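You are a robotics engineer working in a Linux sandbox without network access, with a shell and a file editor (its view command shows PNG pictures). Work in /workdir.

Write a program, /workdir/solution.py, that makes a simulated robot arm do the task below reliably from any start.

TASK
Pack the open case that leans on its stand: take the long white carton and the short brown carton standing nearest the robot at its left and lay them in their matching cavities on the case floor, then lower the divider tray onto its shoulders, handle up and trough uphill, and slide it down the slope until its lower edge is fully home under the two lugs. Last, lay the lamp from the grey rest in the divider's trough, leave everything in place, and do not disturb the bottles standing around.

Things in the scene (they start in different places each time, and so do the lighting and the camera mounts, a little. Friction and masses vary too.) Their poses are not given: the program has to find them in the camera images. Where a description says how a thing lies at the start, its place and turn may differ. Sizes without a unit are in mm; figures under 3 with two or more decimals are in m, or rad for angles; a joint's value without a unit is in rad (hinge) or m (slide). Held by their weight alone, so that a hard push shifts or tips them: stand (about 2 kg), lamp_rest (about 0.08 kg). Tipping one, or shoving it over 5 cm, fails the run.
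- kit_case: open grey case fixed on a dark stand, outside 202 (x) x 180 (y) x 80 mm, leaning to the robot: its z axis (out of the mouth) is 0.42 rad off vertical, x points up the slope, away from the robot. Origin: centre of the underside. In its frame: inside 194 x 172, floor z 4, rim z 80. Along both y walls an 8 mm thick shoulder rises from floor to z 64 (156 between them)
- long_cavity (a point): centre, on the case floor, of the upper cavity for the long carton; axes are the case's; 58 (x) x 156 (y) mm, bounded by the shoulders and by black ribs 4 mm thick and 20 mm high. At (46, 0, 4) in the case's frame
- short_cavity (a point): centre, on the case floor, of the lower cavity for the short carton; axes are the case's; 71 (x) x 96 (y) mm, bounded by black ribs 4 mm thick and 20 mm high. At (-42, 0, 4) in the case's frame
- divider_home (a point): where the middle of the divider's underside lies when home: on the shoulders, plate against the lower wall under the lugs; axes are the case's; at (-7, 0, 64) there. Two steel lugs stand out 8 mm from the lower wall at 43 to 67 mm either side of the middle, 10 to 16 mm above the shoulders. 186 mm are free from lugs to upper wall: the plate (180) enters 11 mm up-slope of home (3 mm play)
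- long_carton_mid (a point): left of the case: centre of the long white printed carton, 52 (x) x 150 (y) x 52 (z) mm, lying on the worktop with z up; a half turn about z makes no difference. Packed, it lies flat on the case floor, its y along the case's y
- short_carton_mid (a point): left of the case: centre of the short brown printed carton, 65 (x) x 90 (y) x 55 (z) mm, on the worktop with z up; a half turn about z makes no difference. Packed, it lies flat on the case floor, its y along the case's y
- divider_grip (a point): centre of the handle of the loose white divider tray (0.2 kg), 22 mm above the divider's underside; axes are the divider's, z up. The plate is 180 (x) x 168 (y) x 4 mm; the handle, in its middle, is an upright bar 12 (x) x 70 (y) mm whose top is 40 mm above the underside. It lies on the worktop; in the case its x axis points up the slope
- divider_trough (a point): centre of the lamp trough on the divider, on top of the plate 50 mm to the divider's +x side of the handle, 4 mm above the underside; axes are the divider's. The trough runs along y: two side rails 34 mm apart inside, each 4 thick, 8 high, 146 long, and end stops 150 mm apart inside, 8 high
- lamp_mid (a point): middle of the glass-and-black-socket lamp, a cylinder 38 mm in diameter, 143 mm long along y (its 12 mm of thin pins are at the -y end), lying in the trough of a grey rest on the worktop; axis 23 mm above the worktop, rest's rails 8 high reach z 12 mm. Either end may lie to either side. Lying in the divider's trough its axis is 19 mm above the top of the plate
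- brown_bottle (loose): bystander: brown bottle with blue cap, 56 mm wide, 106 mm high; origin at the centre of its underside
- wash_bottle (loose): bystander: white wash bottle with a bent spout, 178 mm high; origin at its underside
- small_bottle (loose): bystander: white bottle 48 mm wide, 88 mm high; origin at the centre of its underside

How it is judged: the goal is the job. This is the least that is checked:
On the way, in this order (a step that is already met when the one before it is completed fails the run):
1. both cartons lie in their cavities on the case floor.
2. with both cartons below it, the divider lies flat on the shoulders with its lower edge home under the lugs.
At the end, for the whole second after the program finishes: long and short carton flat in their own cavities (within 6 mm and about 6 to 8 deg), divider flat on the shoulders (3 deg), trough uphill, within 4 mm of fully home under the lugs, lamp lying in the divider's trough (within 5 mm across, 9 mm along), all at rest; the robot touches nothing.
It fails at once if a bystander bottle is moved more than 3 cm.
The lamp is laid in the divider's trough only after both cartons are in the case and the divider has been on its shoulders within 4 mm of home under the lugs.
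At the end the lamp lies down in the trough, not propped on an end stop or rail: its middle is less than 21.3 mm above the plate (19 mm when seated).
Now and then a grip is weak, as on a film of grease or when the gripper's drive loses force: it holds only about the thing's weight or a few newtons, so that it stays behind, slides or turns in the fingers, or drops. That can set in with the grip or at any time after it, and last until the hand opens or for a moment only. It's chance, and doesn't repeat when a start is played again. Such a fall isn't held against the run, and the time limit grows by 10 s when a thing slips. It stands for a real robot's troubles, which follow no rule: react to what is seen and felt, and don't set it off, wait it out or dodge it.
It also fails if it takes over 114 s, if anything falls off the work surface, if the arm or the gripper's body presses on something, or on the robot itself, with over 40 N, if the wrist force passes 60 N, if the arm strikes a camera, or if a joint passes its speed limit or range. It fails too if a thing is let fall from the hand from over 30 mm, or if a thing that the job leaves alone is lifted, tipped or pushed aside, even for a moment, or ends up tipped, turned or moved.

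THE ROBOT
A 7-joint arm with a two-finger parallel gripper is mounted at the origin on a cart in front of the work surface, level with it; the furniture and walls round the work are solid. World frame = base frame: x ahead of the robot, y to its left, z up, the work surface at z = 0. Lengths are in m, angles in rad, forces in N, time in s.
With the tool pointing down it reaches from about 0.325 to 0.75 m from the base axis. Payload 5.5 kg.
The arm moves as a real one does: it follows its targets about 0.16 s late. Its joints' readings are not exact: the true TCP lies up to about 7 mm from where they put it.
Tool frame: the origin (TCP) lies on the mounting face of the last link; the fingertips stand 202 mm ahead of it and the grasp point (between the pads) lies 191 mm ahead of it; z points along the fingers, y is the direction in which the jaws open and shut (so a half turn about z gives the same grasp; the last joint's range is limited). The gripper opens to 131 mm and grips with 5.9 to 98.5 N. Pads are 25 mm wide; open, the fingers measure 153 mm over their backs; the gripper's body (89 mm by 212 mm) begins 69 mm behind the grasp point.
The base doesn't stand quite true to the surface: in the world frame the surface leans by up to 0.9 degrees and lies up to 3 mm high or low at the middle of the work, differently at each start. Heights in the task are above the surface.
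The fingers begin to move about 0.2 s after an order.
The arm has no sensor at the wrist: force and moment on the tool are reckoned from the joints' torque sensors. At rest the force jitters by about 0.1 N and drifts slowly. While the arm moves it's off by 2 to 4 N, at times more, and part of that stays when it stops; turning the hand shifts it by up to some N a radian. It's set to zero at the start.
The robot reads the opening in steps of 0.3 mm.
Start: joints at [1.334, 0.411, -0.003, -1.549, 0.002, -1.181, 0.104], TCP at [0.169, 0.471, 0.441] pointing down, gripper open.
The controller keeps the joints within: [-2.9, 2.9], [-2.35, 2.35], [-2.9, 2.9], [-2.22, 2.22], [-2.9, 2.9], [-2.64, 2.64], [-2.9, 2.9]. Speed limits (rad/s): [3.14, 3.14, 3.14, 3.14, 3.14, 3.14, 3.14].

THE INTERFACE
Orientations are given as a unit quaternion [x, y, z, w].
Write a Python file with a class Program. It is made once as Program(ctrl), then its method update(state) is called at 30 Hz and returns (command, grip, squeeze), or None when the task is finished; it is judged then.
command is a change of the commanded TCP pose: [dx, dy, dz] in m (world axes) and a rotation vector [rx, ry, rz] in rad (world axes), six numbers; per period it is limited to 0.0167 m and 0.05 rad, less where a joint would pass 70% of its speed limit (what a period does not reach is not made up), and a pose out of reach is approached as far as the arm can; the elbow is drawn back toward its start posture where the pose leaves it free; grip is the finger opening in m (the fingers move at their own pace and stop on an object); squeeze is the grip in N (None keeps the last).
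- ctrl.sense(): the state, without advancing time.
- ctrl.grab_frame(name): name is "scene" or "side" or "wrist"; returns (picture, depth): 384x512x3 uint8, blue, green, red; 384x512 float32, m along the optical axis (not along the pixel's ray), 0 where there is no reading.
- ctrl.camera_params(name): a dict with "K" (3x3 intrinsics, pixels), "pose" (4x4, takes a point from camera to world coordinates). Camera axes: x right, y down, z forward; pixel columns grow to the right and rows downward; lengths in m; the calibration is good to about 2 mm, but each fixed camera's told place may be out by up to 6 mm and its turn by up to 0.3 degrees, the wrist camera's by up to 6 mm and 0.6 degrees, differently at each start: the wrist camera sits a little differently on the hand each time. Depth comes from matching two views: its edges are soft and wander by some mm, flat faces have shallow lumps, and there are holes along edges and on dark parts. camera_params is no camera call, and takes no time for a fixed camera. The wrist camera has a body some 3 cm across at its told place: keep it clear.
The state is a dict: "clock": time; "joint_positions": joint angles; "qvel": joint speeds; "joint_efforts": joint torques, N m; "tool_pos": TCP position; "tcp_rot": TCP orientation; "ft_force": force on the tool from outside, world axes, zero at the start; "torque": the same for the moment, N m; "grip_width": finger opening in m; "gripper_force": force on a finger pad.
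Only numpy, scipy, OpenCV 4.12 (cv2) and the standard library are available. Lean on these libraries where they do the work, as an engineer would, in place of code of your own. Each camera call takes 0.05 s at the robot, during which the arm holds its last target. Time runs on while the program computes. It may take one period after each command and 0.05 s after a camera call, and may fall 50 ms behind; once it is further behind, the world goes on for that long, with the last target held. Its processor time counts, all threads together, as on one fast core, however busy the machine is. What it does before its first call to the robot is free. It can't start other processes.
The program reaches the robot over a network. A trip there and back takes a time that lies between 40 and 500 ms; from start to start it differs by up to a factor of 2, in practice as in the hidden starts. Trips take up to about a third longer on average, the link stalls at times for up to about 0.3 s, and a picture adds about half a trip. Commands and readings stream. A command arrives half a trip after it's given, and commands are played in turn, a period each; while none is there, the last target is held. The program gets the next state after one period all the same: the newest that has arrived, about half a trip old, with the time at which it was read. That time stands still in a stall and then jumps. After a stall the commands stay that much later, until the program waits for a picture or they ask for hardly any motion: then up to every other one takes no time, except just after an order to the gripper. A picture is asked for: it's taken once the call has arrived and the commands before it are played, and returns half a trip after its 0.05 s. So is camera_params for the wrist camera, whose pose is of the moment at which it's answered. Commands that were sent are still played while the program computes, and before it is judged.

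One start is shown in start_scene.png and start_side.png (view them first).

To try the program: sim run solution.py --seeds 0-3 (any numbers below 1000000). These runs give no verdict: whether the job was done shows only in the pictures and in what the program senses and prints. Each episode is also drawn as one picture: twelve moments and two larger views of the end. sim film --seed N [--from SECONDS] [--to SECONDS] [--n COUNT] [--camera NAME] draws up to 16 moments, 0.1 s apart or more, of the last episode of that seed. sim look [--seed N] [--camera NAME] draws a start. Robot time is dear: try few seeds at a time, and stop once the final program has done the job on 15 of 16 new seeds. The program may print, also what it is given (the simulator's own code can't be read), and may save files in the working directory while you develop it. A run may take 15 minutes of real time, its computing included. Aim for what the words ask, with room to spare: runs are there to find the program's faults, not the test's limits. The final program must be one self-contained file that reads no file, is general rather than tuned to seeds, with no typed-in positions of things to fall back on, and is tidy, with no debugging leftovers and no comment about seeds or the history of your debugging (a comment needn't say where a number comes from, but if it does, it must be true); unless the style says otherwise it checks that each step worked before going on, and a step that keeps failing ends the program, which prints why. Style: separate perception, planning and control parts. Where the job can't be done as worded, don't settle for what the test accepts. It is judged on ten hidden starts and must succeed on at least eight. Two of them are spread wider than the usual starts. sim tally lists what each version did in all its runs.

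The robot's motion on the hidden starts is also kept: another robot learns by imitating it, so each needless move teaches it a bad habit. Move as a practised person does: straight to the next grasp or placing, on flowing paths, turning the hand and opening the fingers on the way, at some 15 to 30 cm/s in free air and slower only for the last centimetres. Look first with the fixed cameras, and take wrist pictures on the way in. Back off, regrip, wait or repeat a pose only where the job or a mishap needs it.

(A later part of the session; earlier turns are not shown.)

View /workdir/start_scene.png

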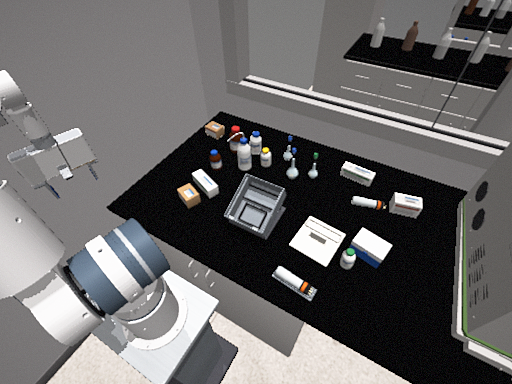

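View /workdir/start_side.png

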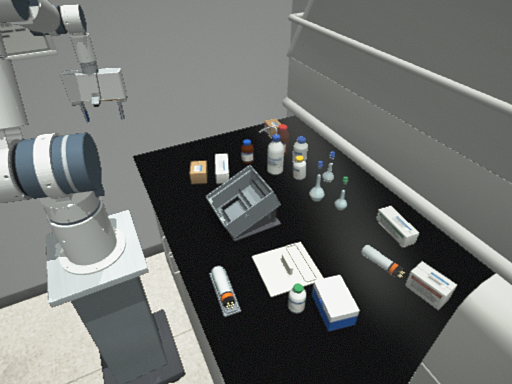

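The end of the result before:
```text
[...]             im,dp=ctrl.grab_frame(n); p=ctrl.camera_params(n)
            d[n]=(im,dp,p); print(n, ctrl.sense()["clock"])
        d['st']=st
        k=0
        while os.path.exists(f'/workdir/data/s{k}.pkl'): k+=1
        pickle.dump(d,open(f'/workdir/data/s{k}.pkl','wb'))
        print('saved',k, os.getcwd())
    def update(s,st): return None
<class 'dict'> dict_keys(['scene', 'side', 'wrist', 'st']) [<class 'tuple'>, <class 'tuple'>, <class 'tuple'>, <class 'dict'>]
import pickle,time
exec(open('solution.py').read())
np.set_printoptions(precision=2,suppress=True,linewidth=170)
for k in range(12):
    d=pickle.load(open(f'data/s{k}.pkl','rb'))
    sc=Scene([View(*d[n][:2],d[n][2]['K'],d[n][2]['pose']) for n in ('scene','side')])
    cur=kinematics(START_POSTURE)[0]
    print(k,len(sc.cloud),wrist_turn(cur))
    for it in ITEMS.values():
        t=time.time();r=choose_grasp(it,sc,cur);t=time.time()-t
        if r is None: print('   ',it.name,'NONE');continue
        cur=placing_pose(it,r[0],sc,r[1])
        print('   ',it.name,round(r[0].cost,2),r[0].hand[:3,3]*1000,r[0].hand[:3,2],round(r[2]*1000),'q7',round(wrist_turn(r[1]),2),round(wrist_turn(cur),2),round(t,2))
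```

```bash
cd /workdir && cat > dev/t5.py <<'E'
import pickle,time
exec(open('solution.py').read())
np.set_printoptions(precision=2,suppress=True,linewidth=170)
import glob
src=[[(*d[n][:2],d[n][2]['K'],d[n][2]['pose']) for n in ('scene','side')] for d in (pickle.load(open(f'data/s{k}.pkl','rb')) for k in range(12))]
for k,fx in enumerate(src):
    sc=Scene([View(*f) for f in fx])
    cur=kinematics(START_POSTURE)[0]
    print(k,'case',sc.poses['case'][:3,3],'yaw',round(np.arctan2(-sc.poses['case'][0,1],sc.poses['case'][1,1]),2))
    for it in ITEMS:
        p=sc.poses[it.name];r=choose_pick(it,sc,cur)
        if r is None: print('   ',it.name,'NONE');continue
        cur=placing_pose(it,r.grasp,sc,r.hand)
        print('   ',it.name[:5],p[:2,3],'r',round(np.hypot(*p[:2,3]),2),'yaw',round(np.arctan2(p[1,0],p[0,0]),2),'cost',round(r.grasp.cost,2),r.grasp.hand[:3,2],round(r.opening*1000),'q7',round(wrist_turn(r.hand),2),round(wrist_turn(cur),2),reachable(r.hand),reachable(raised(r.hand,HOVER*Z)),reachable(cur))
        sc.forget(it.name);sc.poses[it.name]=sc.poses[it.host]@it.seat
E
python3 dev/t5.py; python3 - <<'E'
import pickle,numpy as np
R=pickle.load(open('/workdir/data/run_498_100.pkl','rb'))
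for st,T,o,t in R['states'][::4]:
    if 35<st['clock']<43: print(round(st['clock'],1),np.round(T[:3,3],3),np.round(T[:3,2],2),np.round(st['joint_positions'],2))
E
```

```text
0 case [ 0.66 -0.08  0.06] yaw -0.2
    short [0.42 0.32] r 0.53 yaw 2.95 cost 0.0 [ 0.  0. -1.] 89 q7 -0.73 -1.49 True True True
    long  [0.62 0.24] r 0.66 yaw 0.26 cost 0.0 [ 0.  0. -1.] 76 q7 -1.47 -1.5 True True True
    divid [ 0.54 -0.39] r 0.67 yaw 0.14 cost 0.0 [ 0.  0. -1.] 36 q7 -2.34 -1.49 True True True
    lamp [ 0.38 -0.22] r 0.44 yaw -0.16 cost 0.0 [ 0.  0. -1.] 60 q7 -1.94 -1.49 True True True
1 case [ 0.64 -0.06  0.05] yaw 0.17
    short [0.47 0.27] r 0.54 yaw 2.79 cost 0.0 [ 0.  0. -1.] 89 q7 -0.7 -1.86 True True True
    long  [0.62 0.17] r 0.65 yaw 2.86 cost 0.0 [ 0.  0. -1.] 76 q7 -1.02 -1.83 True True True
    divid [ 0.58 -0.33] r 0.67 yaw -0.15 cost 0.0 [ 0.  0. -1.] 36 q7 -1.93 -1.85 True True True
    lamp [ 0.37 -0.34] r 0.5 yaw 0.14 cost 0.0 [ 0.  0. -1.] 60 q7 -2.46 -1.84 True True True
2 case [0.57 0.06 0.05] yaw 0.02
    short [0.44 0.26] r 0.51 yaw 0.07 cost 0.0 [ 0.  0. -1.] 89 q7 -1.11 -1.48 True True True
    long  [0.58 0.29] r 0.64 yaw 2.75 cost 0.0 [ 0.  0. -1.] 76 q7 -0.72 -1.49 True True True
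    divid [ 0.62 -0.19] r 0.65 yaw -0.08 cost 0.0 [ 0.  0. -1.] 36 q7 -1.78 -1.48 True True True
    lamp [ 0.35 -0.26] r 0.44 yaw -0.28 cost 0.0 [ 0.  0. -1.] 60 q7 -1.93 -1.49 True True True
3 case [ 0.64 -0.04  0.06] yaw -0.16
    short [0.38 0.44] r 0.59 yaw 0.13 cost 0.0 [ 0.  0. -1.] 89 q7 -0.84 -1.46 True True True
    long  [0.54 0.33] r 0.64 yaw 2.77 cost 0.0 [ 0.  0. -1.] 76 q7 -0.65 -1.47 True True True
    divid [ 0.52 -0.38] r 0.65 yaw 0.18 cost 0.0 [ 0.  0. -1.] 36 q7 -2.38 -1.46 True True True
    lamp [ 0.39 -0.19] r 0.44 yaw 0.2 cost 0.0 [ 0.  0. -1.] 60 q7 -2.23 -1.47 True True True
4 case [0.58 0.05 0.06] yaw -0.16
    short [0.36 0.28] r 0.45 yaw 3.13 cost 0.0 [ 0.  0. -1.] 89 q7 -0.9 -1.29 True True True
    long  [0.54 0.43] r 0.68 yaw 0.26 cost 0.0 [ 0.  0. -1.] 76 q7 -1.16 -1.32 True True True
    divid [ 0.57 -0.19] r 0.61 yaw 0.16 cost 0.0 [ 0.  0. -1.] 36 q7 -2.06 -1.3 True True True
    lamp [ 0.36 -0.23] r 0.43 yaw 0.02 cost 0.0 [ 0.  0. -1.] 60 q7 -2.16 -1.32 True True True
5 case [0.59 0.05 0.06] yaw -0.04
    short [0.61 0.25] r 0.66 yaw 0.11 cost 0.0 [ 0.  0. -1.] 89 q7 -1.29 -1.43 True True True
    long  [0.46 0.39] r 0.6 yaw 2.92 cost 0.0 [ 0.  0. -1.] 76 q7 -0.65 -1.44 True True True
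    divid [ 0.56 -0.22] r 0.6 yaw -0.18 cost 0.0 [ 0.  0. -1.] 36 q7 -1.76 -1.43 True True True
    lamp [ 0.34 -0.34] r 0.48 yaw -0.32 cost 0.0 [ 0.  0. -1.] 60 q7 -2.04 -1.44 True True True
6 case [0.64 0.12 0.06] yaw -0.09
    short [0.55 0.45] r 0.71 yaw 0.1 cost 0.0 [ 0.  0. -1.] 89 q7 -0.99 -1.27 True True True
    long  [0.4  0.31] r 0.5 yaw 2.76 cost 0.0 [ 0.  0. -1.] 76 q7 -0.52 -1.3 True True True
    divid [ 0.61 -0.17] r 0.63 yaw -0.04 cost 0.0 [ 0.  0. -1.] 36 q7 -1.81 -1.28 True True True
    lamp [ 0.44 -0.28] r 0.52 yaw -0.02 cost 0.0 [ 0.  0. -1.] 60 q7 -2.12 -1.29 True True True
7 case [0.56 0.02 0.06] yaw 0.14
    short [0.61 0.3 ] r 0.68 yaw 2.71 cost 0.33 [ 0.  0. -1.] 89 q7 -0.69 -1.68 True True True
    long  [0.42 0.25] r 0.49 yaw 3.02 cost 0.0 [ 0.  0. -1.] 76 q7 -0.91 -1.66 True True True
    divid [ 0.59 -0.28] r 0.65 yaw -0.12 cost 0.0 [ 0.  0. -1.] 36 q7 -1.9 -1.67 True True True
    lamp [ 0.41 -0.35] r 0.54 yaw -0.02 cost 0.0 [ 0.  0. -1.] 60 q7 -2.26 -1.67 True True True
8 case [0.51 0.01 0.06] yaw -0.11
    short [0.4  0.43] r 0.59 yaw 3.09 cost 0.0 [ 0.  0. -1.] 89 q7 -0.7 -1.43 True True True
    long  [0.66 0.22] r 0.69 yaw 0.05 cost 0.38 [ 0.  0. -1.] 76 q7 -1.28 -1.42 True True True
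    divid [ 0.55 -0.39] r 0.67 yaw 0.2 cost 0.0 [ 0.  0. -1.] 36 q7 -2.39 -1.44 True True True
    lamp [ 0.38 -0.3 ] r 0.48 yaw -0.28 cost 0.0 [ 0.  0. -1.] 60 q7 -1.96 -1.44 True True True
9 case [0.5  0.1  0.05] yaw -0.18
    short [0.52 0.33] r 0.62 yaw 0.05 cost 0.0 [ 0.  0. -1.] 89 q7 -1.06 -1.15 True True True
    long  [0.42 0.4 ] r 0.58 yaw 0.12 cost 0.0 [ 0.  0. -1.] 76 q7 -0.94 -1.21 True True True
    divid [ 0.6  -0.25] r 0.65 yaw 0.07 cost 0.0 [ 0.  0. -1.] 36 q7 -2.03 -1.17 True True True
    lamp [ 0.4  -0.22] r 0.46 yaw 0.38 cost 0.0 [ 0.  0. -1.] 60 q7 -2.47 -1.19 True True True
10 case [ 0.6  -0.02  0.05] yaw 0.13
    short [0.53 0.39] r 0.66 yaw 0.01 cost 0.0 [ 0.  0. -1.] 89 q7 -0.95 -1.75 True True True
    long  [0.32 0.38] r 0.5 yaw 0.2 cost 0.0 [ 0.  0. -1.] 76 q7 -0.89 -1.72 True True True
    divid [ 0.51 -0.33] r 0.61 yaw -0.07 cost 0.0 [ 0.  0. -1.] 36 q7 -2.08 -1.74 True True True
    lamp [ 0.34 -0.24] r 0.41 yaw 0.07 cost 0.0 [ 0.  0. -1.] 60 q7 -2.25 -1.73 True True True
11 case [0.61 0.04 0.06] yaw -0.13
    short [0.35 0.36] r 0.51 yaw 0.33 cost 0.0 [ 0.  0. -1.] 89 q7 -1.1 -1.36 True True True
    long  [0.58 0.33] r 0.67 yaw 0.15 cost 0.0 [ 0.  0. -1.] 76 q7 -1.2 -1.38 True True True
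    divid [ 0.58 -0.2 ] r 0.62 yaw -0.13 cost 0.0 [ 0.  0. -1.] 36 q7 -1.77 -1.37 True True True
    lamp [ 0.38 -0.27] r 0.46 yaw -0.23 cost 0.0 [ 0.  0. -1.] 60 q7 -1.96 -1.38 True True True
35.5 [0.431 0.113 0.189] [ 0.41 -0.1  -0.91] [ 1.23  0.53 -0.72 -2.07  0.02 -0.36 -0.76]
35.6 [0.428 0.099 0.19 ] [ 0.41 -0.07 -0.91] [ 1.23  0.53 -0.72 -2.07  0.02 -0.36 -0.76]
35.7 [0.422 0.071 0.192] [ 0.41 -0.03 -0.91] [ 1.23  0.53 -0.72 -2.07  0.02 -0.36 -0.76]
35.9 [0.415 0.036 0.193] [ 0.41  0.02 -0.91] [ 1.23  0.52 -0.72 -2.08  0.02 -0.36 -0.77]
36.0 [0.407 0.    0.192] [ 0.4   0.08 -0.91] [ 1.17  0.47 -0.7  -2.11  0.01 -0.33 -0.84]
36.1 [ 0.4   -0.035  0.188] [ 0.38  0.13 -0.91] [ 1.01  0.35 -0.63 -2.17  0.02 -0.31 -1.04]
36.3 [ 0.393 -0.069  0.182] [ 0.37  0.18 -0.91] [ 0.79  0.25 -0.53 -2.2   0.1  -0.32 -1.31]
36.4 [ 0.386 -0.104  0.175] [ 0.35  0.23 -0.91] [ 0.55  0.19 -0.42 -2.2   0.22 -0.35 -1.59]
36.5 [ 0.379 -0.138  0.165] [ 0.32  0.28 -0.9 ] [ 0.31  0.16 -0.32 -2.2   0.35 -0.41 -1.88]
36.7 [ 0.372 -0.171  0.154] [ 0.3   0.33 -0.9 ] [ 0.11  0.16 -0.26 -2.18  0.47 -0.48 -2.16]
36.8 [ 0.365 -0.204  0.141] [ 0.27  0.37 -0.89] [-0.13  0.2  -0.22 -2.13  0.59 -0.59 -2.48]
36.9 [ 0.36  -0.228  0.13 ] [ 0.25  0.4  -0.88] [-0.31  0.26 -0.18 -2.08  0.65 -0.69 -2.71]
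37.1 [ 0.358 -0.239  0.126] [ 0.24  0.41 -0.88] [-0.55  0.3  -0.05 -2.06  0.63 -0.75 -2.84]
37.2 [ 0.358 -0.24   0.125] [ 0.23  0.41 -0.88] [-0.83  0.31  0.2  -2.07  0.54 -0.77 -2.88]
37.3 [ 0.358 -0.24   0.125] [ 0.23  0.41 -0.88] [-1.02  0.33  0.37 -2.07  0.47 -0.78 -2.89]
37.9 [ 0.374 -0.184  0.131] [ 0.28  0.33 -0.9 ] [-1.1   0.35  0.46 -2.07  0.43 -0.79 -2.89]
38.1 [ 0.38  -0.189  0.133] [ 0.24  0.29 -0.93] [-1.11  0.36  0.46 -2.07  0.43 -0.79 -2.89]
38.2 [ 0.391 -0.199  0.134] [ 0.16  0.19 -0.97] [-1.11  0.36  0.46 -2.07  0.43 -0.79 -2.89]
38.3 [ 0.402 -0.21   0.132] [ 0.08  0.09 -0.99] [-1.09  0.36  0.46 -2.07  0.41 -0.79 -2.86]
38.5 [ 0.411 -0.219  0.124] [ 0.01  0.01 -1.  ] [-0.99  0.35  0.44 -2.06  0.28 -0.77 -2.69]
38.6 [ 0.413 -0.22   0.1  ] [ 0. -0. -1.] [-0.86  0.35  0.4  -2.03  0.13 -0.77 -2.5 ]
38.7 [ 0.413 -0.22   0.075] [ 0. -0. -1.] [-0.7   0.38  0.34 -1.98 -0.04 -0.78 -2.3 ]
38.9 [ 0.413 -0.22   0.051] [ 0. -0. -1.] [-0.61  0.43  0.29 -1.96 -0.14 -0.77 -2.19]
39.0 [ 0.413 -0.22   0.035] [ 0. -0. -1.] [-0.57  0.48  0.26 -1.96 -0.17 -0.72 -2.15]
39.1 [ 0.413 -0.22   0.026] [ 0. -0. -1.] [-0.54  0.54  0.22 -1.97 -0.18 -0.65 -2.14]
39.3 [ 0.413 -0.22   0.024] [ 0. -0. -1.] [-0.52  0.59  0.2  -1.97 -0.19 -0.6  -2.14]
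39.4 [ 0.413 -0.22   0.024] [ 0. -0. -1.] [-0.51  0.62  0.18 -1.97 -0.19 -0.56 -2.14]
39.4 [ 0.413 -0.22   0.024] [ 0. -0. -1.] [-0.5   0.63  0.17 -1.97 -0.19 -0.56 -2.14]
39.7 [ 0.413 -0.22   0.025] [ 0. -0. -1.] [-0.48  0.64  0.14 -1.97 -0.17 -0.54 -2.15]
39.8 [ 0.413 -0.22   0.026] [ 0. -0. -1.] [-0.48  0.65  0.14 -1.96 -0.16 -0.54 -2.16]
39.9 [ 0.413 -0.22   0.026] [ 0. -0. -1.] [-0.47  0.65  0.13 -1.96 -0.15 -0.54 -2.17]
40.0 [ 0.413 -0.22   0.028] [ 0. -0. -1.] [-0.47  0.65  0.12 -1.95 -0.14 -0.54 -2.18]
40.2 [ 0.413 -0.22   0.039] [ 0. -0. -1.] [-0.46  0.65  0.11 -1.95 -0.13 -0.55 -2.19]
40.3 [ 0.413 -0.217  0.06 ] [ 0.01 -0.   -1.  ] [-0.45  0.65  0.1  -1.94 -0.12 -0.55 -2.2 ]
40.5 [ 0.417 -0.202  0.084] [ 0.03 -0.   -1.  ] [-0.45  0.66  0.09 -1.94 -0.11 -0.55 -2.21]
40.6 [ 0.422 -0.176  0.106] [ 0.06 -0.   -1.  ] [-0.44  0.65  0.09 -1.93 -0.1  -0.57 -2.22]
40.7 [ 0.428 -0.147  0.126] [ 0.1  -0.   -0.99] [-0.44  0.61  0.08 -1.93 -0.08 -0.61 -2.23]
40.9 [ 0.434 -0.118  0.147] [ 0.14 -0.   -0.99] [-0.41  0.56  0.08 -1.93 -0.06 -0.64 -2.21]
41.0 [ 0.441 -0.089  0.166] [ 0.18 -0.01 -0.98] [-0.37  0.5   0.06 -1.94 -0.02 -0.65 -2.17]
41.1 [ 0.447 -0.057  0.181] [ 0.22 -0.01 -0.97] [-0.29  0.44  0.04 -1.97  0.01 -0.66 -2.1 ]
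41.3 [ 0.455 -0.024  0.19 ] [ 0.27 -0.02 -0.96] [-0.21  0.38  0.01 -1.99  0.04 -0.65 -2.01]
41.4 [0.462 0.011 0.196] [ 0.31 -0.03 -0.95] [-0.11  0.32 -0.02 -2.01  0.04 -0.64 -1.88]
41.5 [0.469 0.046 0.199] [ 0.35 -0.05 -0.93] [-0.    0.28 -0.05 -2.03  0.03 -0.62 -1.75]
41.6 [0.476 0.078 0.202] [ 0.39 -0.06 -0.92] [ 0.12  0.25 -0.09 -2.05 -0.   -0.59 -1.58]
41.8 [0.48  0.097 0.204] [ 0.41 -0.07 -0.91] [ 0.29  0.24 -0.14 -2.08 -0.07 -0.53 -1.35]
41.9 [0.481 0.101 0.205] [ 0.42 -0.08 -0.9 ] [ 0.47  0.25 -0.21 -2.1  -0.16 -0.47 -1.1 ]
42.1 [0.481 0.101 0.205] [ 0.42 -0.08 -0.9 ] [ 0.66  0.29 -0.31 -2.1  -0.24 -0.43 -0.87]
42.2 [0.481 0.101 0.205] [ 0.42 -0.08 -0.9 ] [ 0.8   0.34 -0.38 -2.09 -0.29 -0.4  -0.71]
42.3 [0.481 0.101 0.205] [ 0.42 -0.08 -0.9 ] [ 0.86  0.36 -0.42 -2.08 -0.3  -0.39 -0.65]
42.5 [0.481 0.101 0.205] [ 0.42 -0.08 -0.9 ] [ 0.87  0.37 -0.43 -2.08 -0.3  -0.38 -0.63]
```

```bash
cd /workdir && cat > dev/edit2.py <<'E'
from ed import sub
sub('parts/1_model.py',
("    narrows: float          # height over it from which there is little play\n",
 "    narrows: float          # height over it from which there is little play\n    creep: float            # speed from there on\n"),
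("let_go=shift(-42 * MM, 0, 33.5 * MM),\n             approach=95 * MM, narrows=36 * MM, tolerance",
 "let_go=shift(-42 * MM, -DRIFT, 33.5 * MM),\n             approach=95 * MM, narrows=36 * MM, creep=0.04, tolerance"),
("let_go=shift(46 * MM, 0, 32 * MM),\n            approach=95 * MM, narrows=36 * MM, tolerance",
 "let_go=shift(46 * MM, -DRIFT, 32 * MM),\n            approach=95 * MM, narrows=36 * MM, creep=0.04, tolerance"),
("let_go=shift(4 * MM, 0, 65.5 * MM),\n            approach=48 * MM, narrows=39 * MM, tolerance",
 "let_go=shift(4 * MM, 0.3 * MM, 65.5 * MM),\n            approach=48 * MM, narrows=30 * MM, creep=0.022, tolerance"),
("narrows=15 * MM, tolerance","narrows=15 * MM, creep=0.04, tolerance"),
("TILTS = (0, -0.3, 0.3)\n","TILTS = (0, -0.3, 0.3)\nDRIFT = 1 * MM              # a carton's long descent ends about this far to the left\n"),
)
sub('parts/2_perc.py',
("def fit_pose(shape, guess, views, points, gates, level=False, contour=False):",
 "def fit_pose(shape, guess, views, points, gates, turns=ANY_TURN, contour=False):"),
("gates is the largest mismatch allowed in each round; level keeps the guess's lean.",
 "gates is the largest mismatch allowed in each round; turns names the world axes about which\n    the guess may be turned."),
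("    lean = 1e-6 if level else 0.1\n    damping = np.diag(1 / np.array([0.01, 0.01, 0.01, lean, lean, 0.1]) ** 2)\n",
 "    damping = np.diag(1 / np.r_[0.01, 0.01, 0.01, np.where(turns, 0.1, 1e-6)] ** 2)\n"),
("WIDE, level=True)","WIDE, YAW_ONLY)"),("WIDE[-7:], level=True)","WIDE[-7:], YAW_ONLY)"),
("""WIDE = np.array([30, 30, 25, 25, 20, 20, 15, 15, 12, 10, 10, 8, 8]) * MM
FINE = np.array([18, 15, 12, 8, 6, 4.5, 3.5, 2.5, 2, 2]) * MM


""",""),
("CONFIRMED = 0.85                # least agreement between a pose and a wrist picture\n",
"""CONFIRMED = 0.85                # least agreement between a pose and a wrist picture
WIDE = np.array([30, 30, 25, 25, 20, 20, 15, 15, 12, 10, 10, 8, 8]) * MM    # gates of a fit
FINE = np.array([18, 15, 12, 8, 6, 4.5, 3.5, 2.5, 2, 2]) * MM
ANY_TURN, YAW_ONLY, NO_TURN = (1, 1, 1), (0, 0, 1), (0, 0, 0)
"""),
("def fit(self, name, guess, view, points):","def fit(self, name, guess, view, points, turns=ANY_TURN):"),
("            before, pose = pose, fit_pose(SHAPES[name], pose, [view], points, FINE, contour=True)\n",
 "            before = pose\n            pose = fit_pose(SHAPES[name], pose, [view], points, FINE, turns, contour=True)\n"),
("def measure(self, name, view):","def measure(self, name, view, turns=ANY_TURN):"),
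("self.points_for(name, view))\n        if score","self.points_for(name, view), turns)\n        if score"),
("""    def locate(self, item, view):
        return self.measure(item.name, view) or self.search(item, view)
""","""    def locate(self, item, view):
        return self.measure(item.name, view) or self.search(item, view)

    def locate_with_case(self, item, view):
        \"\"\"Locate an item and the case from one picture, so that their errors cancel.\"\"\"
        case_seen = self.measure("case", view)
        if not self.locate(item, view):
            return False
        if not case_seen:       # the item, lying where it was not expected, has misled the fit
            pose = self.poses[item.name]
            self.measure("case", view)
            self.poses[item.name] = pose
        return True
"""),
("        return self.measure(item.name, view) or self.search(item, view)\n",
 "        expected = self.poses[item.name] is not None\n        return (expected and self.measure(item.name, view)) or self.search(item, view)\n"),
("""        planes = [fit_worktop(view.points[in_work_area(view.points)]) for view in views]
""","""        planes = [fit_worktop(view.points[in_work_area(view.points)], np.zeros(3)) for view in views]
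"""),
('''def fit_worktop(points):
    """Coefficients (a, b, c) of the worktop z = a x + b y + c; None if too little is seen."""''',
'''def fit_worktop(points, default):
    """Coefficients (a, b, c) of the worktop z = a x + b y + c; the default if little is seen."""'''),
("    if len(points) < 1000:\n        return None","    if len(points) < 1000:\n        return default"),
("""        plane = fit_worktop(view.points[~light])
        view.worktop = self.worktop = self.worktop if plane is None else plane
""","""        view.worktop = self.worktop = fit_worktop(view.points[~light], self.worktop)
"""),
)
sub('parts/3_plan.py',
("DESCENT_DRIFT = 0.01        # a straight descent ends this share of its length to the left\n",""),
("[0, 0, 1.9, 0.01, 1.3, 0, 0.08]","[0, 0, 1.9, 0.01, 1.3, 0, 0.15]"),
('''def choose_pick(item, scene, current):
    """The plainest grasp that is clear, in reach and fit for placing; None if all are blocked."""''',
'''def choose_pick(item, scene, current, doubt):
    """The plainest grasp that is clear, in reach and fit for placing; None if all are blocked.

    doubt is how far from the item's believed surface a point may still be the item's own.
    """'''),
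("[item.name], 8 * MM),\n                           apply","[item.name], doubt),\n                           apply"),
("""    goal = raised(goal, -DESCENT_DRIFT * item.approach * case[:3, 1])
""",""),
("""    pace = 0.45 if abs(joints[3]) > JOINT_LIMITS[3] - 0.04 else 1.0
""","""    creep = 0.018 if abs(joints[3]) > JOINT_LIMITS[3] - 0.04 else item.creep
"""),
("(raised(goal, item.narrows * up), 0.12 * pace), (goal, 0.04 * pace)]","(raised(goal, item.narrows * up), 3 * creep), (goal, creep)]"),
("def timed(",'''def way_out(item, pick, scene, hand):
    """Waypoints that free a gripped item from where it lies."""
    if not scene.in_case(pick.pose):
        return [(raised(hand, 25 * MM * pick.up), 0.12)]
    way = []
    if item is TRAY:
        case = scene.poses["case"]
        lower_edge = apply(inv(case) @ pick.pose, DIVIDER.low * X + np.outer(SIDES, 55 * MM * Y))
        under_lugs = lower_edge[lower_edge[:, 2] < 74 * MM]
        clear = np.clip(-86 * MM - under_lugs[:, 0].min(initial=0), 0, 11 * MM)
        hand = raised(hand, clear * case[:3, 0])
        way = [(hand, 0.03), (raised(hand, 15 * MM * pick.up), 0.03)]
    return way + [(raised(hand, 70 * MM * pick.up), 0.1)]


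def timed('''),
)
sub('parts/4_ctrl.py',
("""        way_out = (yield from self.slide_home(gap)) if item is TRAY else []
        yield from self.check(item, way_out)
""","""        if item is TRAY:
            yield from self.slide_home(gap)
        yield from self.check(item)
"""),
("""    def measure_case(self, view):
        if not self.scene.measure("case", view):
            raise Failure("the case is not where it was")

""",""),
("def check(self, item, way_out):","def check(self, item):"),
("        start = way_out[-1][0] if way_out else arm.target\n","        start = arm.target\n"),
("""arm.follow(way_out + [(raised(start, 25 * MM * case[:3, 2]), 0.12),
                                         (raised""","""arm.follow([(raised(start, 25 * MM * case[:3, 2]), 0.12),
                               (raised"""),
("""        self.measure_case(view)
        found = scene.locate(item, view)
""","""        found = scene.locate_with_case(item, view)
"""),
("""                case_seen = scene.measure("case", view)
                if scene.search(item, view):
                    if case_seen and scene.in_case""","""                if scene.locate_with_case(item, view):
                    if scene.in_case"""),
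("""    def plan_pick(self, item):
        pick = choose_pick(item, self.scene, self.arm.target)""","""    def plan_pick(self, item, doubt):
        pick = choose_pick(item, self.scene, self.arm.target, doubt)"""),
("        pick = self.plan_pick(item)\n        yield from self.travel","        pick = self.plan_pick(item, doubt=20 * MM)\n        yield from self.travel"),
("        pick = self.plan_pick(item)\n        hand,","        pick = self.plan_pick(item, doubt=8 * MM)\n        hand,"),
("""        if in_case:
            scene.measure("case", view)
        if not scene.locate(item, view):""","""        if not (scene.locate_with_case if in_case else scene.locate)(item, view):"""),
("        lift = raised(arm.target, pick.up * (0.07 if scene.in_case(pick.pose) else 0.025))\n","        lift = way_out(item, pick, scene, arm.target)\n"),
("self.park(item, grasp, [(lift, 0.12)], pick.pose)","self.park(item, grasp, lift, pick.pose)"),
("self.carry(item, grasp, [(lift, 0.12)], aim","self.carry(item, grasp, lift, aim"),
("        for _ in range(3):\n            view = yield from self.look(exact=True)","""        # What shows of the case past the divider tells its place well, but hardly its lean.
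        for turns in (NO_TURN, YAW_ONLY, YAW_ONLY) if item is TRAY else 3 * (ANY_TURN,):
            view = yield from self.look(exact=True)"""),
("            self.measure_case(view)\n","""            if not scene.measure("case", view, turns):
                print("The case is hard to make out: aiming at where it was last seen.")
"""),
("""        blocked = arm.force_guard(case[:3, 2], 6.0)
        arrived = yield from arm.follow(way, stop=lambda: blocked() or not arm.holds(grasp))
        return arrived or (arm.holds(grasp) and arm.distance_to(goal) < 4 * MM)
""","""        blocked = arm.force_guard(case[:3, 2], 6.0)

        def trouble():
            return blocked() or not arm.holds(grasp)

        def down():
            return (arm.hand[:3, 3] - goal[:3, 3]) @ case[:3, 2] < 3.5 * MM
        if (yield from arm.follow(way, stop=trouble)):
            yield from arm.pause(1.0, lambda: trouble() or down())
        return arm.holds(grasp) and down()
"""),
('"""Push the divider down the slope by its handle; returns the way to free the finger."""','"""Push the divider down the slope with one finger on its handle, then take it off."""'),
("        return [(raised(arm.target, 4 * MM * uphill), 0.025)]\n","        arm.opening += 14 * MM\n        yield from arm.pause(0.2)\n"),
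)
E
PYTHONPATH=dev python3 dev/edit2.py && cat parts/[1-4]*.py > solution.py
sed -i 's/def fit(self,name,guess,view,points):/def fit(self,name,guess,view,points,*a):/; s/p,s=_fit(self,name,guess,view,points)/p,s=_fit(self,name,guess,view,points,*a)/' dev/wrap.py
sed -i 's/choose_pick(IT\[n\],sc,H)/choose_pick(IT[n],sc,H,.008)/' dev/replay.py; sed -i 's/choose_pick(it,sc,cur)/choose_pick(it,sc,cur,.02)/' dev/t5.py
cat > dev/t13.py <<'E'
# case fit in the divider aim picture: free versus no turn; first plan of the lamp
import pickle,sys
exec(open('solution.py').read())
np.set_printoptions(precision=1,suppress=True,linewidth=200)
IT={i.name:i for i in ITEMS}
for tag in sys.argv[1:]:
    R=pickle.load(open(f'data/run_{tag}.pkl','rb'));print('==',tag)
    sc=Scene([View(*f) for f in R['fixed'][:2]])
    for j,(im,dp,K,P,H,st) in enumerate(R['views']):
        v=View(im,dp,K,P,nearest=.11);v.keep(~on_hand(apply(inv(H),v.points),st['grip_width']));sc.take_in(v)
        F=[f for f in R['fits'] if f[0]==j]
        if st['gripper_force']>3:
            n,g=F[0][1:3];sc.forget(n);sc.measure_held(IT[n],H,Grasp(inv(g)@H,0,0),v)
            if n=='divider':
                C=[f[3] for f in R['fits'] if f[1]=='case' and f[0]==4][0]@shift(z=.08)
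                for t in (ANY_TURN,YAW_ONLY,NO_TURN):
                    p,s=sc.fit('case',sc.poses['case'],v,sc.points_for('case',v),t);p=p@shift(z=.08)
                    print(t,(inv(C)@p)[:3,3]*1000,rotation_between(C,p)@C[:3,:3]*1000,round(s,2))
            F=F[1:]
        elif j==8 and tag=='595_-19':
            sc.poses['divider']=sc.poses['case']@TRAY.seat
            print('askew',sc.locate_with_case(TRAY,v),sc.poses['divider'] is not None and sc.seat_error(TRAY)*[1,1,1,1000],agreement(CASE,sc.poses['case'],v));continue
        for f in F: sc.poses[f[1]]=f[3]
        if j==8:
            for d in (.008,.02):
                pk=choose_pick(BULB,sc,H,d);print('lamp',d,pk.grasp.cost,pk.hand[:3,2])
E
python3 dev/t13.py 595_-19 511_10 498_100 573_76
```

```text
== 595_-19
(1, 1, 1) [ 1.3 -1.1  0.4] [-2.8  2.7 -0.4] 0.99
(0, 0, 1) [ 1.7 -1.1  0.1] [0.4 9.8 1.3] 0.99
(0, 0, 0) [ 1.6 -1.1  0.2] [-0.2  9.8 -0.2] 0.99
askew True [  6.4   7.    8.  103.6] 0.9587155963302753
== 511_10
(1, 1, 1) [-0.8 -0.8  2.6] [-31.2  -5.4 -10. ] 0.93
(0, 0, 1) [ 0.8 -1.3  0.2] [-2.1  4.8  1.9] 0.98
(0, 0, 0) [ 0.7 -1.3  0.2] [-2.8  4.8  0.4] 0.98
lamp 0.008 0.0 [ 0.  0. -1.]
lamp 0.02 0.0 [ 0.  0. -1.]
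== 498_100
(1, 1, 1) [-0.5 -0.5  2.1] [-21.3  -2.4  -5. ] 0.95
(0, 0, 1) [-0.3 -0.8  1.2] [-5.9  7.5 -7.2] 0.94
(0, 0, 0) [-0.1 -0.8  1.1] [-3.5  7.5 -2. ] 0.93
lamp 0.008 0.6 [ 0.2  0.4 -0.9]
lamp 0.02 0.0 [ 0.  0. -1.]
== 573_76
(1, 1, 1) [ 1.5 -0.2  0.6] [-9.   0.4 -0.4] 0.99
(0, 0, 1) [ 1.9 -0.4 -0. ] [-0.7  7.2  1.1] 0.99
(0, 0, 0) [ 1.8 -0.3  0. ] [-1.7  7.2 -1.1] 0.99
lamp 0.008 0.0 [ 0.  0. -1.]
lamp 0.02 0.0 [ 0.  0. -1.]
```

```bash
cd /workdir && cat > dev/drop_base.py <<'E'
# emulated drops: PLAN = {item name: share of the first carry at which the fingers part by 3 mm}
exec(open('/workdir/dev/wrap.py').read())
_carry=Base.carry
def carry(self,item,grasp,way,goal,source=None):
    if item.name in PLAN: self.armed=(PLAN.pop(item.name),self.arm.target[:3,3].copy(),goal[:3,3],grasp.width,item.name)
    yield from _carry(self,item,grasp,way,goal,source)
Base.carry=carry
def hook(s,st,r):
    a=getattr(s,'armed',None)
    if a:
        p=s.arm.target[:3,3]
        if a[0]>1: go=len(REC['views']) and REC['views'][-1][5]['gripper_force']>3 and abs(REC['views'][-1][5]['grip_width']-a[3])<.005 and p[2]<a[2][2]-(a[0]-1)
        else: go=np.linalg.norm((p-a[1])[:2])>=a[0]*np.linalg.norm((a[2]-a[1])[:2])
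        if go: s.armed=None;s.left=[12,st['grip_width']+.003];print(f"*** dropping {a[4]} at t={st['clock']:.1f}",p*1000)
    if getattr(s,'left',[0])[0]>0:
        s.left[0]-=1;return r[0],s.left[1],r[2]
    return r
Program.hook=hook
E
mk(){ echo "PLAN=$2
exec(open('/workdir/dev/drop_base.py').read())" > dev/$1.py; }
mk dropA "{'short carton':.05,'long carton':.15,'divider':.05,'lamp':.1}"
mk dropB "{'short carton':1.01,'long carton':1.01,'divider':1.001,'lamp':1.005}"
(sim run dev/wrap.py --seeds 9 > data/l0.txt 2>&1 &  sim run dev/dropA.py --seeds 12 > data/l1.txt 2>&1 & sim run dev/dropB.py --seeds 1 > data/l2.txt 2>&1 & wait); for i in 0 1 2; do echo "#### $i"; grep -vE "^ +(fit|t=|grasp.*cost 0.00)" data/l$i.txt; done
```

```text
#### 0
seed 9: ran (47.74 s, 1.48 s of it while the program computed)
  peaks (forces smoothed over 0.04 s; joint_speed as a share of its limit): {'wrist_N': 19.41, 'joint_speed': 0.35}
  printed:
    short carton: in place, off by -2.5, -1.0, -0.1 mm and 0.007 rad
    long carton: in place, off by -2.7, 0.5, 0.5 mm and 0.006 rad
    divider: in place, off by 0.1, 1.4, 0.7 mm and 0.004 rad
    lamp: in place, off by -2.0, 1.0, -0.6 mm and 0.007 rad
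    The case is packed.
    saved 595_-19
seed 9 drawn, picture: /workdir/pics/film_29_9.png
1 run
#### 1
seed 12: ran (92.95 s, 3.57 s of it while the program computed)
  peaks (forces smoothed over 0.04 s; joint_speed as a share of its limit): {'wrist_N': 29.53, 'joint_speed': 0.68}
  printed:
    *** dropping short carton at t=5.2 [328.  308.6  92.8]
    short carton: it slipped out of the fingers
    short carton: carrying on from where it lies
    short carton: in place, off by -2.5, -0.1, -0.1 mm and 0.002 rad
          grasp long carton cost 0.30 at [ 0.  0. 20.] z [ 0.  0. -1.] open 76 0.05s
          grasp long carton cost 0.30 at [ 0.  0. 20.] z [ 0.  0. -1.] open 76 0.05s
    *** dropping long carton at t=22.2 [621.1 257.2 208.6]
    long carton: it slipped out of the fingers
    long carton: carrying on from where it lies
          grasp long carton cost 0.30 at [ 0.  0. 20.] z [ 0.  0. -1.] open 76 0.05s
    long carton: it met something on the way in
    long carton: it met something on the way in
    long carton: put down for a better grasp
          grasp long carton cost 0.30 at [ 0.  0. 20.] z [ 0.  0. -1.] open 76 0.06s
          grasp long carton cost 0.30 at [ 0.  0. 20.] z [ 0.  0. -1.] open 76 0.07s
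    long carton: in place, off by -2.3, 1.2, 0.5 mm and 0.006 rad
    *** dropping divider at t=56.4 [ 558.4 -308.2   69.8]
    divider: it slipped out of the fingers
    divider: carrying on from where it lies
    divider: in place, off by 0.1, 1.3, -0.2 mm and 0.009 rad
    *** dropping lamp at t=75.7 [ 331.3 -260.9   98.4]
    lamp: it slipped out of the fingers
    lamp: carrying on from where it lies
    lamp: it was not where it was expected
    lamp: in place, off by -1.5, 1.7, -0.5 mm and 0.003 rad
    The case is packed.
    saved 573_76
seed 12 drawn, picture: /workdir/pics/film_28_12.png
1 run
#### 2
seed 1: ran (18.0 s, 0.81 s of it while the program computed)
  peaks (forces smoothed over 0.04 s; joint_speed as a share of its limit): {'wrist_N': 31.07, 'joint_speed': 0.69}
  printed:
    *** dropping short carton at t=8.4 [551.6 -70.4 152.8]
    short carton: it met something on the way in
    short carton: it slipped out of the fingers
    short carton: not in place, off by -8.0, -11.6, 16.6 mm and 1.576 rad
    short carton: carrying on from where it lies
          grasp short carton cost 3.00 at [15.  0. 10.] z [-0.7  0.  -0.7] open 100 0.17s
    Stopped: the short carton lies where the fingers cannot get round it.
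    saved 640_-60
seed 1 drawn, picture: /workdir/pics/film_27_1.png
1 run
```

View /workdir/pics/film_27_1.png

```bash
cd /workdir && cat data/l1.txt | cut -c1-190; cat data/l2.txt | cut -c1-190
```

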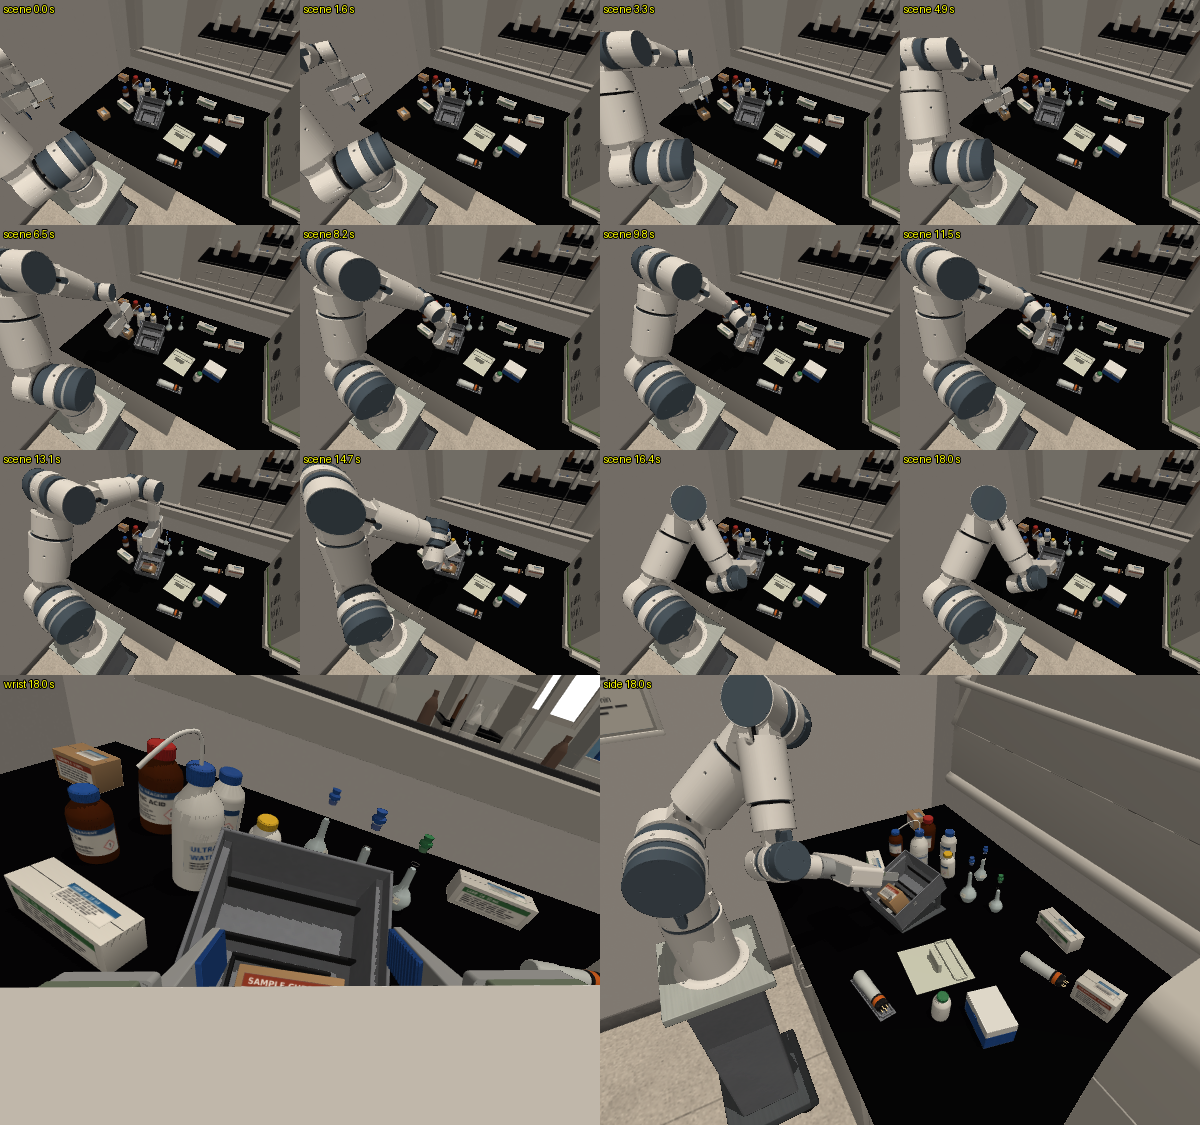

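```text
seed 12: ran (92.95 s, 3.57 s of it while the program computed)
  peaks (forces smoothed over 0.04 s; joint_speed as a share of its limit): {'wrist_N': 29.53, 'joint_speed': 0.68}
  printed:
          grasp short carton cost 0.00 at [ 0.  0. 11.] z [ 0.  0. -1.] open 89 0.03s
       t=2.98 look [ 0.7 -0.6 -0.1] w 89.0 q [0.91, 0.45, -0.03, -1.87, 0.02, -0.82, -0.99]
          fit short carton score 0.99 moved [ 3.9 11.5  1.1] [-9.2 -4.7 29.1]
          grasp short carton cost 0.00 at [ 0.  0. 11.] z [ 0.  0. -1.] open 89 0.03s
    *** dropping short carton at t=5.2 [328.  308.6  92.8]
    short carton: it slipped out of the fingers
       t=7.60 look [ 0.6 -0.5  0.6] w 90.0 q [0.67, 0.38, -0.18, -1.78, 0.08, -0.98, -1.08]
          fit case score 1.00 moved [-2.7  1.7 -2.4] [-3.5 -1.6 -3.7]
          fit short carton score 0.99 moved [0.4 0.3 0.1] [  8.  -14.4   1.2]
          fit short carton score 1.00 moved [-0.1 -0.2 -0.6] [  4.2 -11.8  15. ]
          fit short carton score 1.00 moved [-0.6  0.1  5.7] [-6.7 -1.9 -0.1]
    short carton: carrying on from where it lies
          grasp short carton cost 0.00 at [ 0.  0. 11.] z [ 0.  0. -1.] open 89 0.03s
       t=9.49 look [-0.6  1.3 -0.4] w 89.0 q [0.78, 0.48, 0.01, -1.8, -0.01, -0.86, -1.4]
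          fit short carton score 0.98 moved [-0.4 -0.7 -0.7] [-4.5  6.1  0.3]
          grasp short carton cost 0.00 at [ 0.  0. 11.] z [ 0.  0. -1.] open 89 0.02s
       t=13.70 look [ 0.4 -0.1 -0. ] w 65.0 q [0.88, 0.52, -0.52, -2.05, 0.06, -0.28, -1.04]
          fit short carton score 0.99 moved [-0.1 -2.3  1. ] [-24.   -4.2 -10.7]
          fit case score 1.00 moved [ 3.2 -2.2  2.4] [-0.5 -4.1 -3.8]
       t=17.46 look [-0.4  0.1 -1.3] w 75.1 q [0.9, 0.48, -0.56, -2.03, 0.14, -0.33, -1.13]
          fit case score 0.99 moved [-0.8 -0.6  0.8] [-0.   3.1  0.1]
          fit short carton score 0.99 moved [-2.5  0.9 -2.1] [-0.1 -1.1 -1.4]
    short carton: in place, off by -2.5, -0.1, -0.1 mm and 0.002 rad
          grasp long carton cost 0.30 at [ 0.  0. 20.] z [ 0.  0. -1.] open 76 0.05s
       t=19.62 look [ 0.6 -0.  -0.4] w 76.1 q [0.49, 0.93, 0.04, -0.91, -0.03, -1.31, -0.91]
          fit long carton score 0.99 moved [-4.2 -4.9 -0.1] [ -1.4  11.9 -22.6]
          grasp long carton cost 0.30 at [ 0.  0. 20.] z [ 0.  0. -1.] open 76 0.05s
    *** dropping long carton at t=22.2 [621.1 257.2 208.6]
    long carton: it slipped out of the fingers
       t=24.71 look [-0.1 -0.5  0.8] w 90.0 q [0.24, 0.58, 0.07, -1.24, -0.04, -1.33, -1.14]
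          fit case score 1.00 moved [-0.7  6.3 -0.8] [6.  8.  4.3]
          fit long carton score 1.00 moved [-0.9 -0.8  0. ] [-10.3  24.2   5.5]
          fit long carton score 1.00 moved [-0.  -0.8 -0.9] [ -5.5  24.2 -10.3]
          fit long carton score 1.00 moved [-0.8  0.1 -2.1] [31.5 -1.3 -6.7]
    long carton: carrying on from where it lies
          grasp long carton cost 0.00 at [ 0.  0. 11.] z [ 0.  0. -1.] open 76 0.04s
       t=26.64 look [ 0.7 -0.1  0.6] w 76.1 q [0.38, 0.81, 0.16, -1.14, -0.13, -1.18, -0.97]
          fit long carton score 0.98 moved [-1.1  2.3 -0.3] [ 4.  -4.3 -2.4]
          grasp long carton cost 0.30 at [ 0.  0. 20.] z [ 0.  0. -1.] open 76 0.05s
       t=31.34 look [-0.7 -0.6 -0.7] w 51.9 q [0.56, 0.43, -0.26, -1.88, -0.16, -0.48, -0.97]
          fit long carton score 0.87 moved [ 0.  -7.   0.3] [-22.9  -3.4  -3.5]
          fit case score 0.99 moved [ 0.4 -4.6  0.2] [ -2.8 -14.1  -3.7]
    long carton: it met something on the way in
       t=34.04 look [0.5 0.  0.5] w 51.9 q [0.59, 0.44, -0.3, -1.86, -0.11, -0.48, -1.01]
          fit long carton score 0.90 moved [-0.   6.2 -1. ] [397.1  -0.3   3.3]
          fit case score 0.99 moved [ 0.7 -7.8  0.4] [ 3.5 -2.2  1.6]
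    long carton: it met something on the way in
       t=37.60 look [-0.7 -0.7 -0.6] w 51.9 q [0.6, 0.45, -0.32, -1.85, -0.06, -0.48, -1.07]
          fit long carton score 0.84 moved [0.1 2.8 4.7] [519.8   3.1   1.9]
          fit long carton score 0.79 moved [ 0.1 -1.  12.6] [517.5   3.9   3. ]
          fit long carton score 0.85 moved [ 0.1  1.2 13.8] [119.8   2.1   2.9]
          fit long carton score 0.85 moved [ 0.1 11.9 10.4] [919.8  -0.5   0.3]
          fit long carton score 0.99 moved [ 0.1  9.9 14.8] [-280.4    3.7    2.9]
          fit case score 0.99 moved [ 1.9 -0.4 -0.9] [ 1.4  1.  10.8]
    long carton: put down for a better grasp
          grasp long carton cost 0.30 at [ 0.  0. 20.] z [ 0.  0. -1.] open 76 0.06s
       t=42.84 look [-1.9  1.2  0.2] w 76.1 q [0.46, 0.9, 0.11, -0.94, -0.08, -1.29, -0.85]
          fit long carton score 0.99 moved [-0.9 -7.5 -1.4] [2.8 0.1 1.8]
          grasp long carton cost 0.30 at [ 0.  0. 20.] z [ 0.  0. -1.] open 76 0.07s
       t=47.69 look [0. 0. 0.] w 51.9 q [0.54, 0.42, -0.27, -1.91, -0.14, -0.44, -1.03]
          fit long carton score 0.95 moved [0.1 1.6 2. ] [ 5.3  2.4 -3.3]
          fit case score 0.99 moved [ -0.5 -13.4   0.1] [ -47.9   -1.1 -108.6]
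       t=51.62 look [1.4 0.5 0.3] w 61.9 q [0.66, 0.47, -0.41, -1.85, -0.07, -0.48, -0.95]
          fit case score 0.99 moved [-1.2 -1.2  0.8] [-1.7  6.8 -0.1]
          fit long carton score 1.00 moved [ 2.3 -2.2 -1.5] [4.5 3.6 0.4]
    long carton: in place, off by -2.3, 1.2, 0.5 mm and 0.006 rad
          grasp divider cost 0.00 at [ 0.  0. 23.] z [ 0.  0. -1.] open 36 0.02s
       t=54.25 look [2.  1.4 2.3] w 36.1 q [-0.5, 0.81, 0.1, -1.19, -0.08, -1.15, -1.95]
          fit divider score 0.99 moved [5.7 0.9 0.8] [ -7.5 -17.9  21.4]
          grasp divider cost 0.00 at [ 0.  0. 23.] z [ 0.  0. -1.] open 36 0.02s
    *** dropping divider at t=56.4 [ 558.4 -308.2   69.8]
    divider: it slipped out of the fingers
       t=58.98 look [1.6 1.2 1.9] w 90.0 q [-0.36, 0.63, 0.05, -1.32, -0.03, -1.19, -1.74]
          fit case score 0.00 moved [-7.5  5.9 -7.7] [-134.2   84.   139.7]
          fit divider score 1.00 moved [-1.4  1.1 -0.1] [-8.5 -4.9  3.8]
          fit case score 0.00 moved [-7.5  5.9 -7.7] [-134.2   84.   139.7]
    divider: carrying on from where it lies
          grasp divider cost 0.00 at [ 0.  0. 23.] z [ 0.  0. -1.] open 36 0.02s
       t=60.52 look [2.1 0.9 1.4] w 36.1 q [-0.44, 0.75, 0.1, -1.32, -0.08, -1.06, -1.87]
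          fit divider score 1.00 moved [ 0.9 -1.4  0.8] [ 4.6 -0.7 -0.1]
          grasp divider cost 0.00 at [ 0.  0. 23.] z [ 0.  0. -1.] open 36 0.02s
       t=65.40 look [0.8 0.2 0.6] w 11.9 q [0.63, 0.45, -0.41, -2.02, -0.1, -0.33, -0.96]
          fit divider score 0.99 moved [-0.1 -1.5 -0.9] [-1.2  5.5 -0.1]
          fit case score 0.99 moved [ 2.8  1.3 -0.4] [-0. -0. -0.]
       t=70.46 look [ 0.4  0.4 -0.6] w 36.1 q [0.86, 0.5, -0.54, -1.97, -0.01, -0.39, -0.9]
          fit case score 0.95 moved [-1.2 -1.1  1.7] [-6.1 -2.7 -0.4]
          fit divider score 0.99 moved [ 0.1  1.3 -0.2] [ 5.5 -6.7 -0.3]
    divider: in place, off by 0.1, 1.3, -0.2 mm and 0.009 rad
          grasp lamp cost 0.00 at [0. 0. 3.] z [ 0.  0. -1.] open 60 0.02s
       t=73.34 look [2.2 0.5 1.9] w 60.1 q [-0.5, 0.49, -0.23, -1.86, 0.15, -0.8, -2.19]
          fit lamp score 1.00 moved [ 8.9  2.1 -1.9] [ 4.4  0.1 33.6]
          grasp lamp cost 0.00 at [0. 0. 3.] z [ 0.  0. -1.] open 60 0.01s
    *** dropping lamp at t=75.7 [ 331.3 -260.9   98.4]
    lamp: it slipped out of the fingers
       t=78.32 look [1.6 0.9 1.2] w 90.0 q [-0.2, 0.41, -0.19, -1.74, 0.09, -1.0, -1.78]
          fit case score 0.00 moved [ 2.7  2.8 -3.1] [ 2.5 16.  10.4]
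          fit lamp score 1.00 moved [ 7.4 -0.5  0.5] [-6.   0.  -0.2]
          fit case score 0.00 moved [ 2.7  2.8 -3.1] [ 2.5 16.  10.4]
    lamp: carrying on from where it lies
          grasp lamp cost 0.00 at [0. 0. 3.] z [ 0.  0. -1.] open 60 0.02s
       t=80.36 look [ 0.9  0.8 -1.1] w 60.1 q [-0.38, 0.8, 0.06, -1.22, -0.05, -1.12, -1.73]
          fit lamp score 0.00 moved [  6.5 -10.5   4.5] [-21.5   0.   -3.4]
       t=81.73 look [1.2 1.1 0.2] w 90.0 q [-0.47, 0.75, 0.12, -1.1, -0.09, -1.3, -1.77]
          fit case score 0.00 moved [-16.5  13.1 -10.5] [-26.4  49.6 102.8]
          fit lamp score 1.00 moved [ 2.8 -3.1 -1.4] [ 4.4 -0.  -5.6]
          fit case score 0.00 moved [-16.5  13.1 -10.5] [-26.4  49.6 102.8]
    lamp: it was not where it was expected
          grasp lamp cost 0.00 at [0. 0. 3.] z [ 0.  0. -1.] open 60 0.03s
       t=83.44 look [1.8 0.5 1.9] w 60.1 q [-0.42, 0.91, 0.21, -0.96, -0.16, -1.28, -1.65]
          fit lamp score 1.00 moved [ 0.3  1.1 -0.8] [-0.7 -0.   2.6]
          grasp lamp cost 0.00 at [0. 0. 3.] z [ 0.  0. -1.] open 60 0.02s
       t=88.39 look [-0.1 -0.2 -0.1] w 35.9 q [0.62, 0.45, -0.33, -1.9, -0.21, -0.45, -0.83]
          fit lamp score 1.00 moved [-0.1 -3.  -0.8] [ 2.2 -0.  -7.7]
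          fit case score 0.96 moved [-0.4  1.3 -1.9] [ 4.9 -2.   1.2]
       t=91.31 look [ 1.   0.7 -0.2] w 45.9 q [0.67, 0.46, -0.39, -1.88, -0.14, -0.47, -0.88]
          fit case score 0.97 moved [-1.3 -1.4  1. ] [ 0.   1.9 -0.7]
          fit lamp score 1.00 moved [-1.   1.7 -2. ] [-0.5  0.  -2.5]
    lamp: in place, off by -1.5, 1.7, -0.5 mm and 0.003 rad
    The case is packed.
    saved 573_76
seed 12 drawn, picture: /workdir/pics/film_28_12.png
1 run
seed 1: ran (18.0 s, 0.81 s of it while the program computed)
  peaks (forces smoothed over 0.04 s; joint_speed as a share of its limit): {'wrist_N': 31.07, 'joint_speed': 0.69}
  printed:
          grasp short carton cost 0.00 at [ 0.  0. 11.] z [ 0.  0. -1.] open 89 0.03s
       t=3.22 look [0.4 0.1 0.4] w 89.0 q [0.64, 0.61, -0.03, -1.55, 0.02, -0.98, -0.62]
          fit short carton score 0.99 moved [  3.8 -11.7   1.9] [ -0.3 -16.2  24.6]
          grasp short carton cost 0.00 at [ 0.  0. 11.] z [ 0.  0. -1.] open 89 0.03s
       t=8.02 look [ 0.8 -0.2  0.1] w 65.0 q [-0.18, 0.37, 0.06, -1.95, 0.25, -0.42, -2.08]
          fit short carton score 0.98 moved [0.1 1.4 0. ] [13.2  0.9 -5.5]
          fit case score 0.99 moved [-0.9  6.4  1.1] [ 2.9 13.7  1.5]
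    *** dropping short carton at t=8.4 [551.6 -70.4 152.8]
    short carton: it met something on the way in
       t=10.98 look [-0.5 -0.1 -0.3] w 70.4 q [-0.13, 0.39, -0.01, -1.93, 0.3, -0.44, -2.13]
    short carton: it slipped out of the fingers
       t=12.82 look [0.3 0.4 0.9] w 90.0 q [-0.15, 0.51, 0.05, -1.26, -0.03, -1.37, -1.84]
          fit case score 0.99 moved [ 0.4  3.9 -1.1] [ 8.9 -1.7  5.5]
          fit short carton score 0.83 moved [-5.   0.1 -0.1] [  8.3 -30.1 -15.6]
          fit short carton score 1.00 moved [-0.1  0.2 -1. ] [15.3 -1.1  9.6]
          fit short carton score 1.00 moved [ 2.6  0.1 -0.6] [ -7.5 -31.3  10.3]
    short carton: not in place, off by -8.0, -11.6, 16.6 mm and 1.576 rad
    short carton: carrying on from where it lies
          grasp short carton cost 3.00 at [15.  0. 10.] z [-0.7  0.  -0.7] open 100 0.17s
       t=16.42 look [0. 0. 0.] w 100.1 q [-0.12, 0.87, -0.74, -2.22, 2.25, -1.38, -2.9]
          fit case score 1.00 moved [-3.4 -6.9  0.7] [-13.7   7.3   2.1]
          fit short carton score 0.98 moved [ 0.2  1.1 -0.8] [ 7.4 17.9  5.2]
    Stopped: the short carton lies where the fingers cannot get round it.
    saved 640_-60
seed 1 drawn, picture: /workdir/pics/film_27_1.png
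1 run
```

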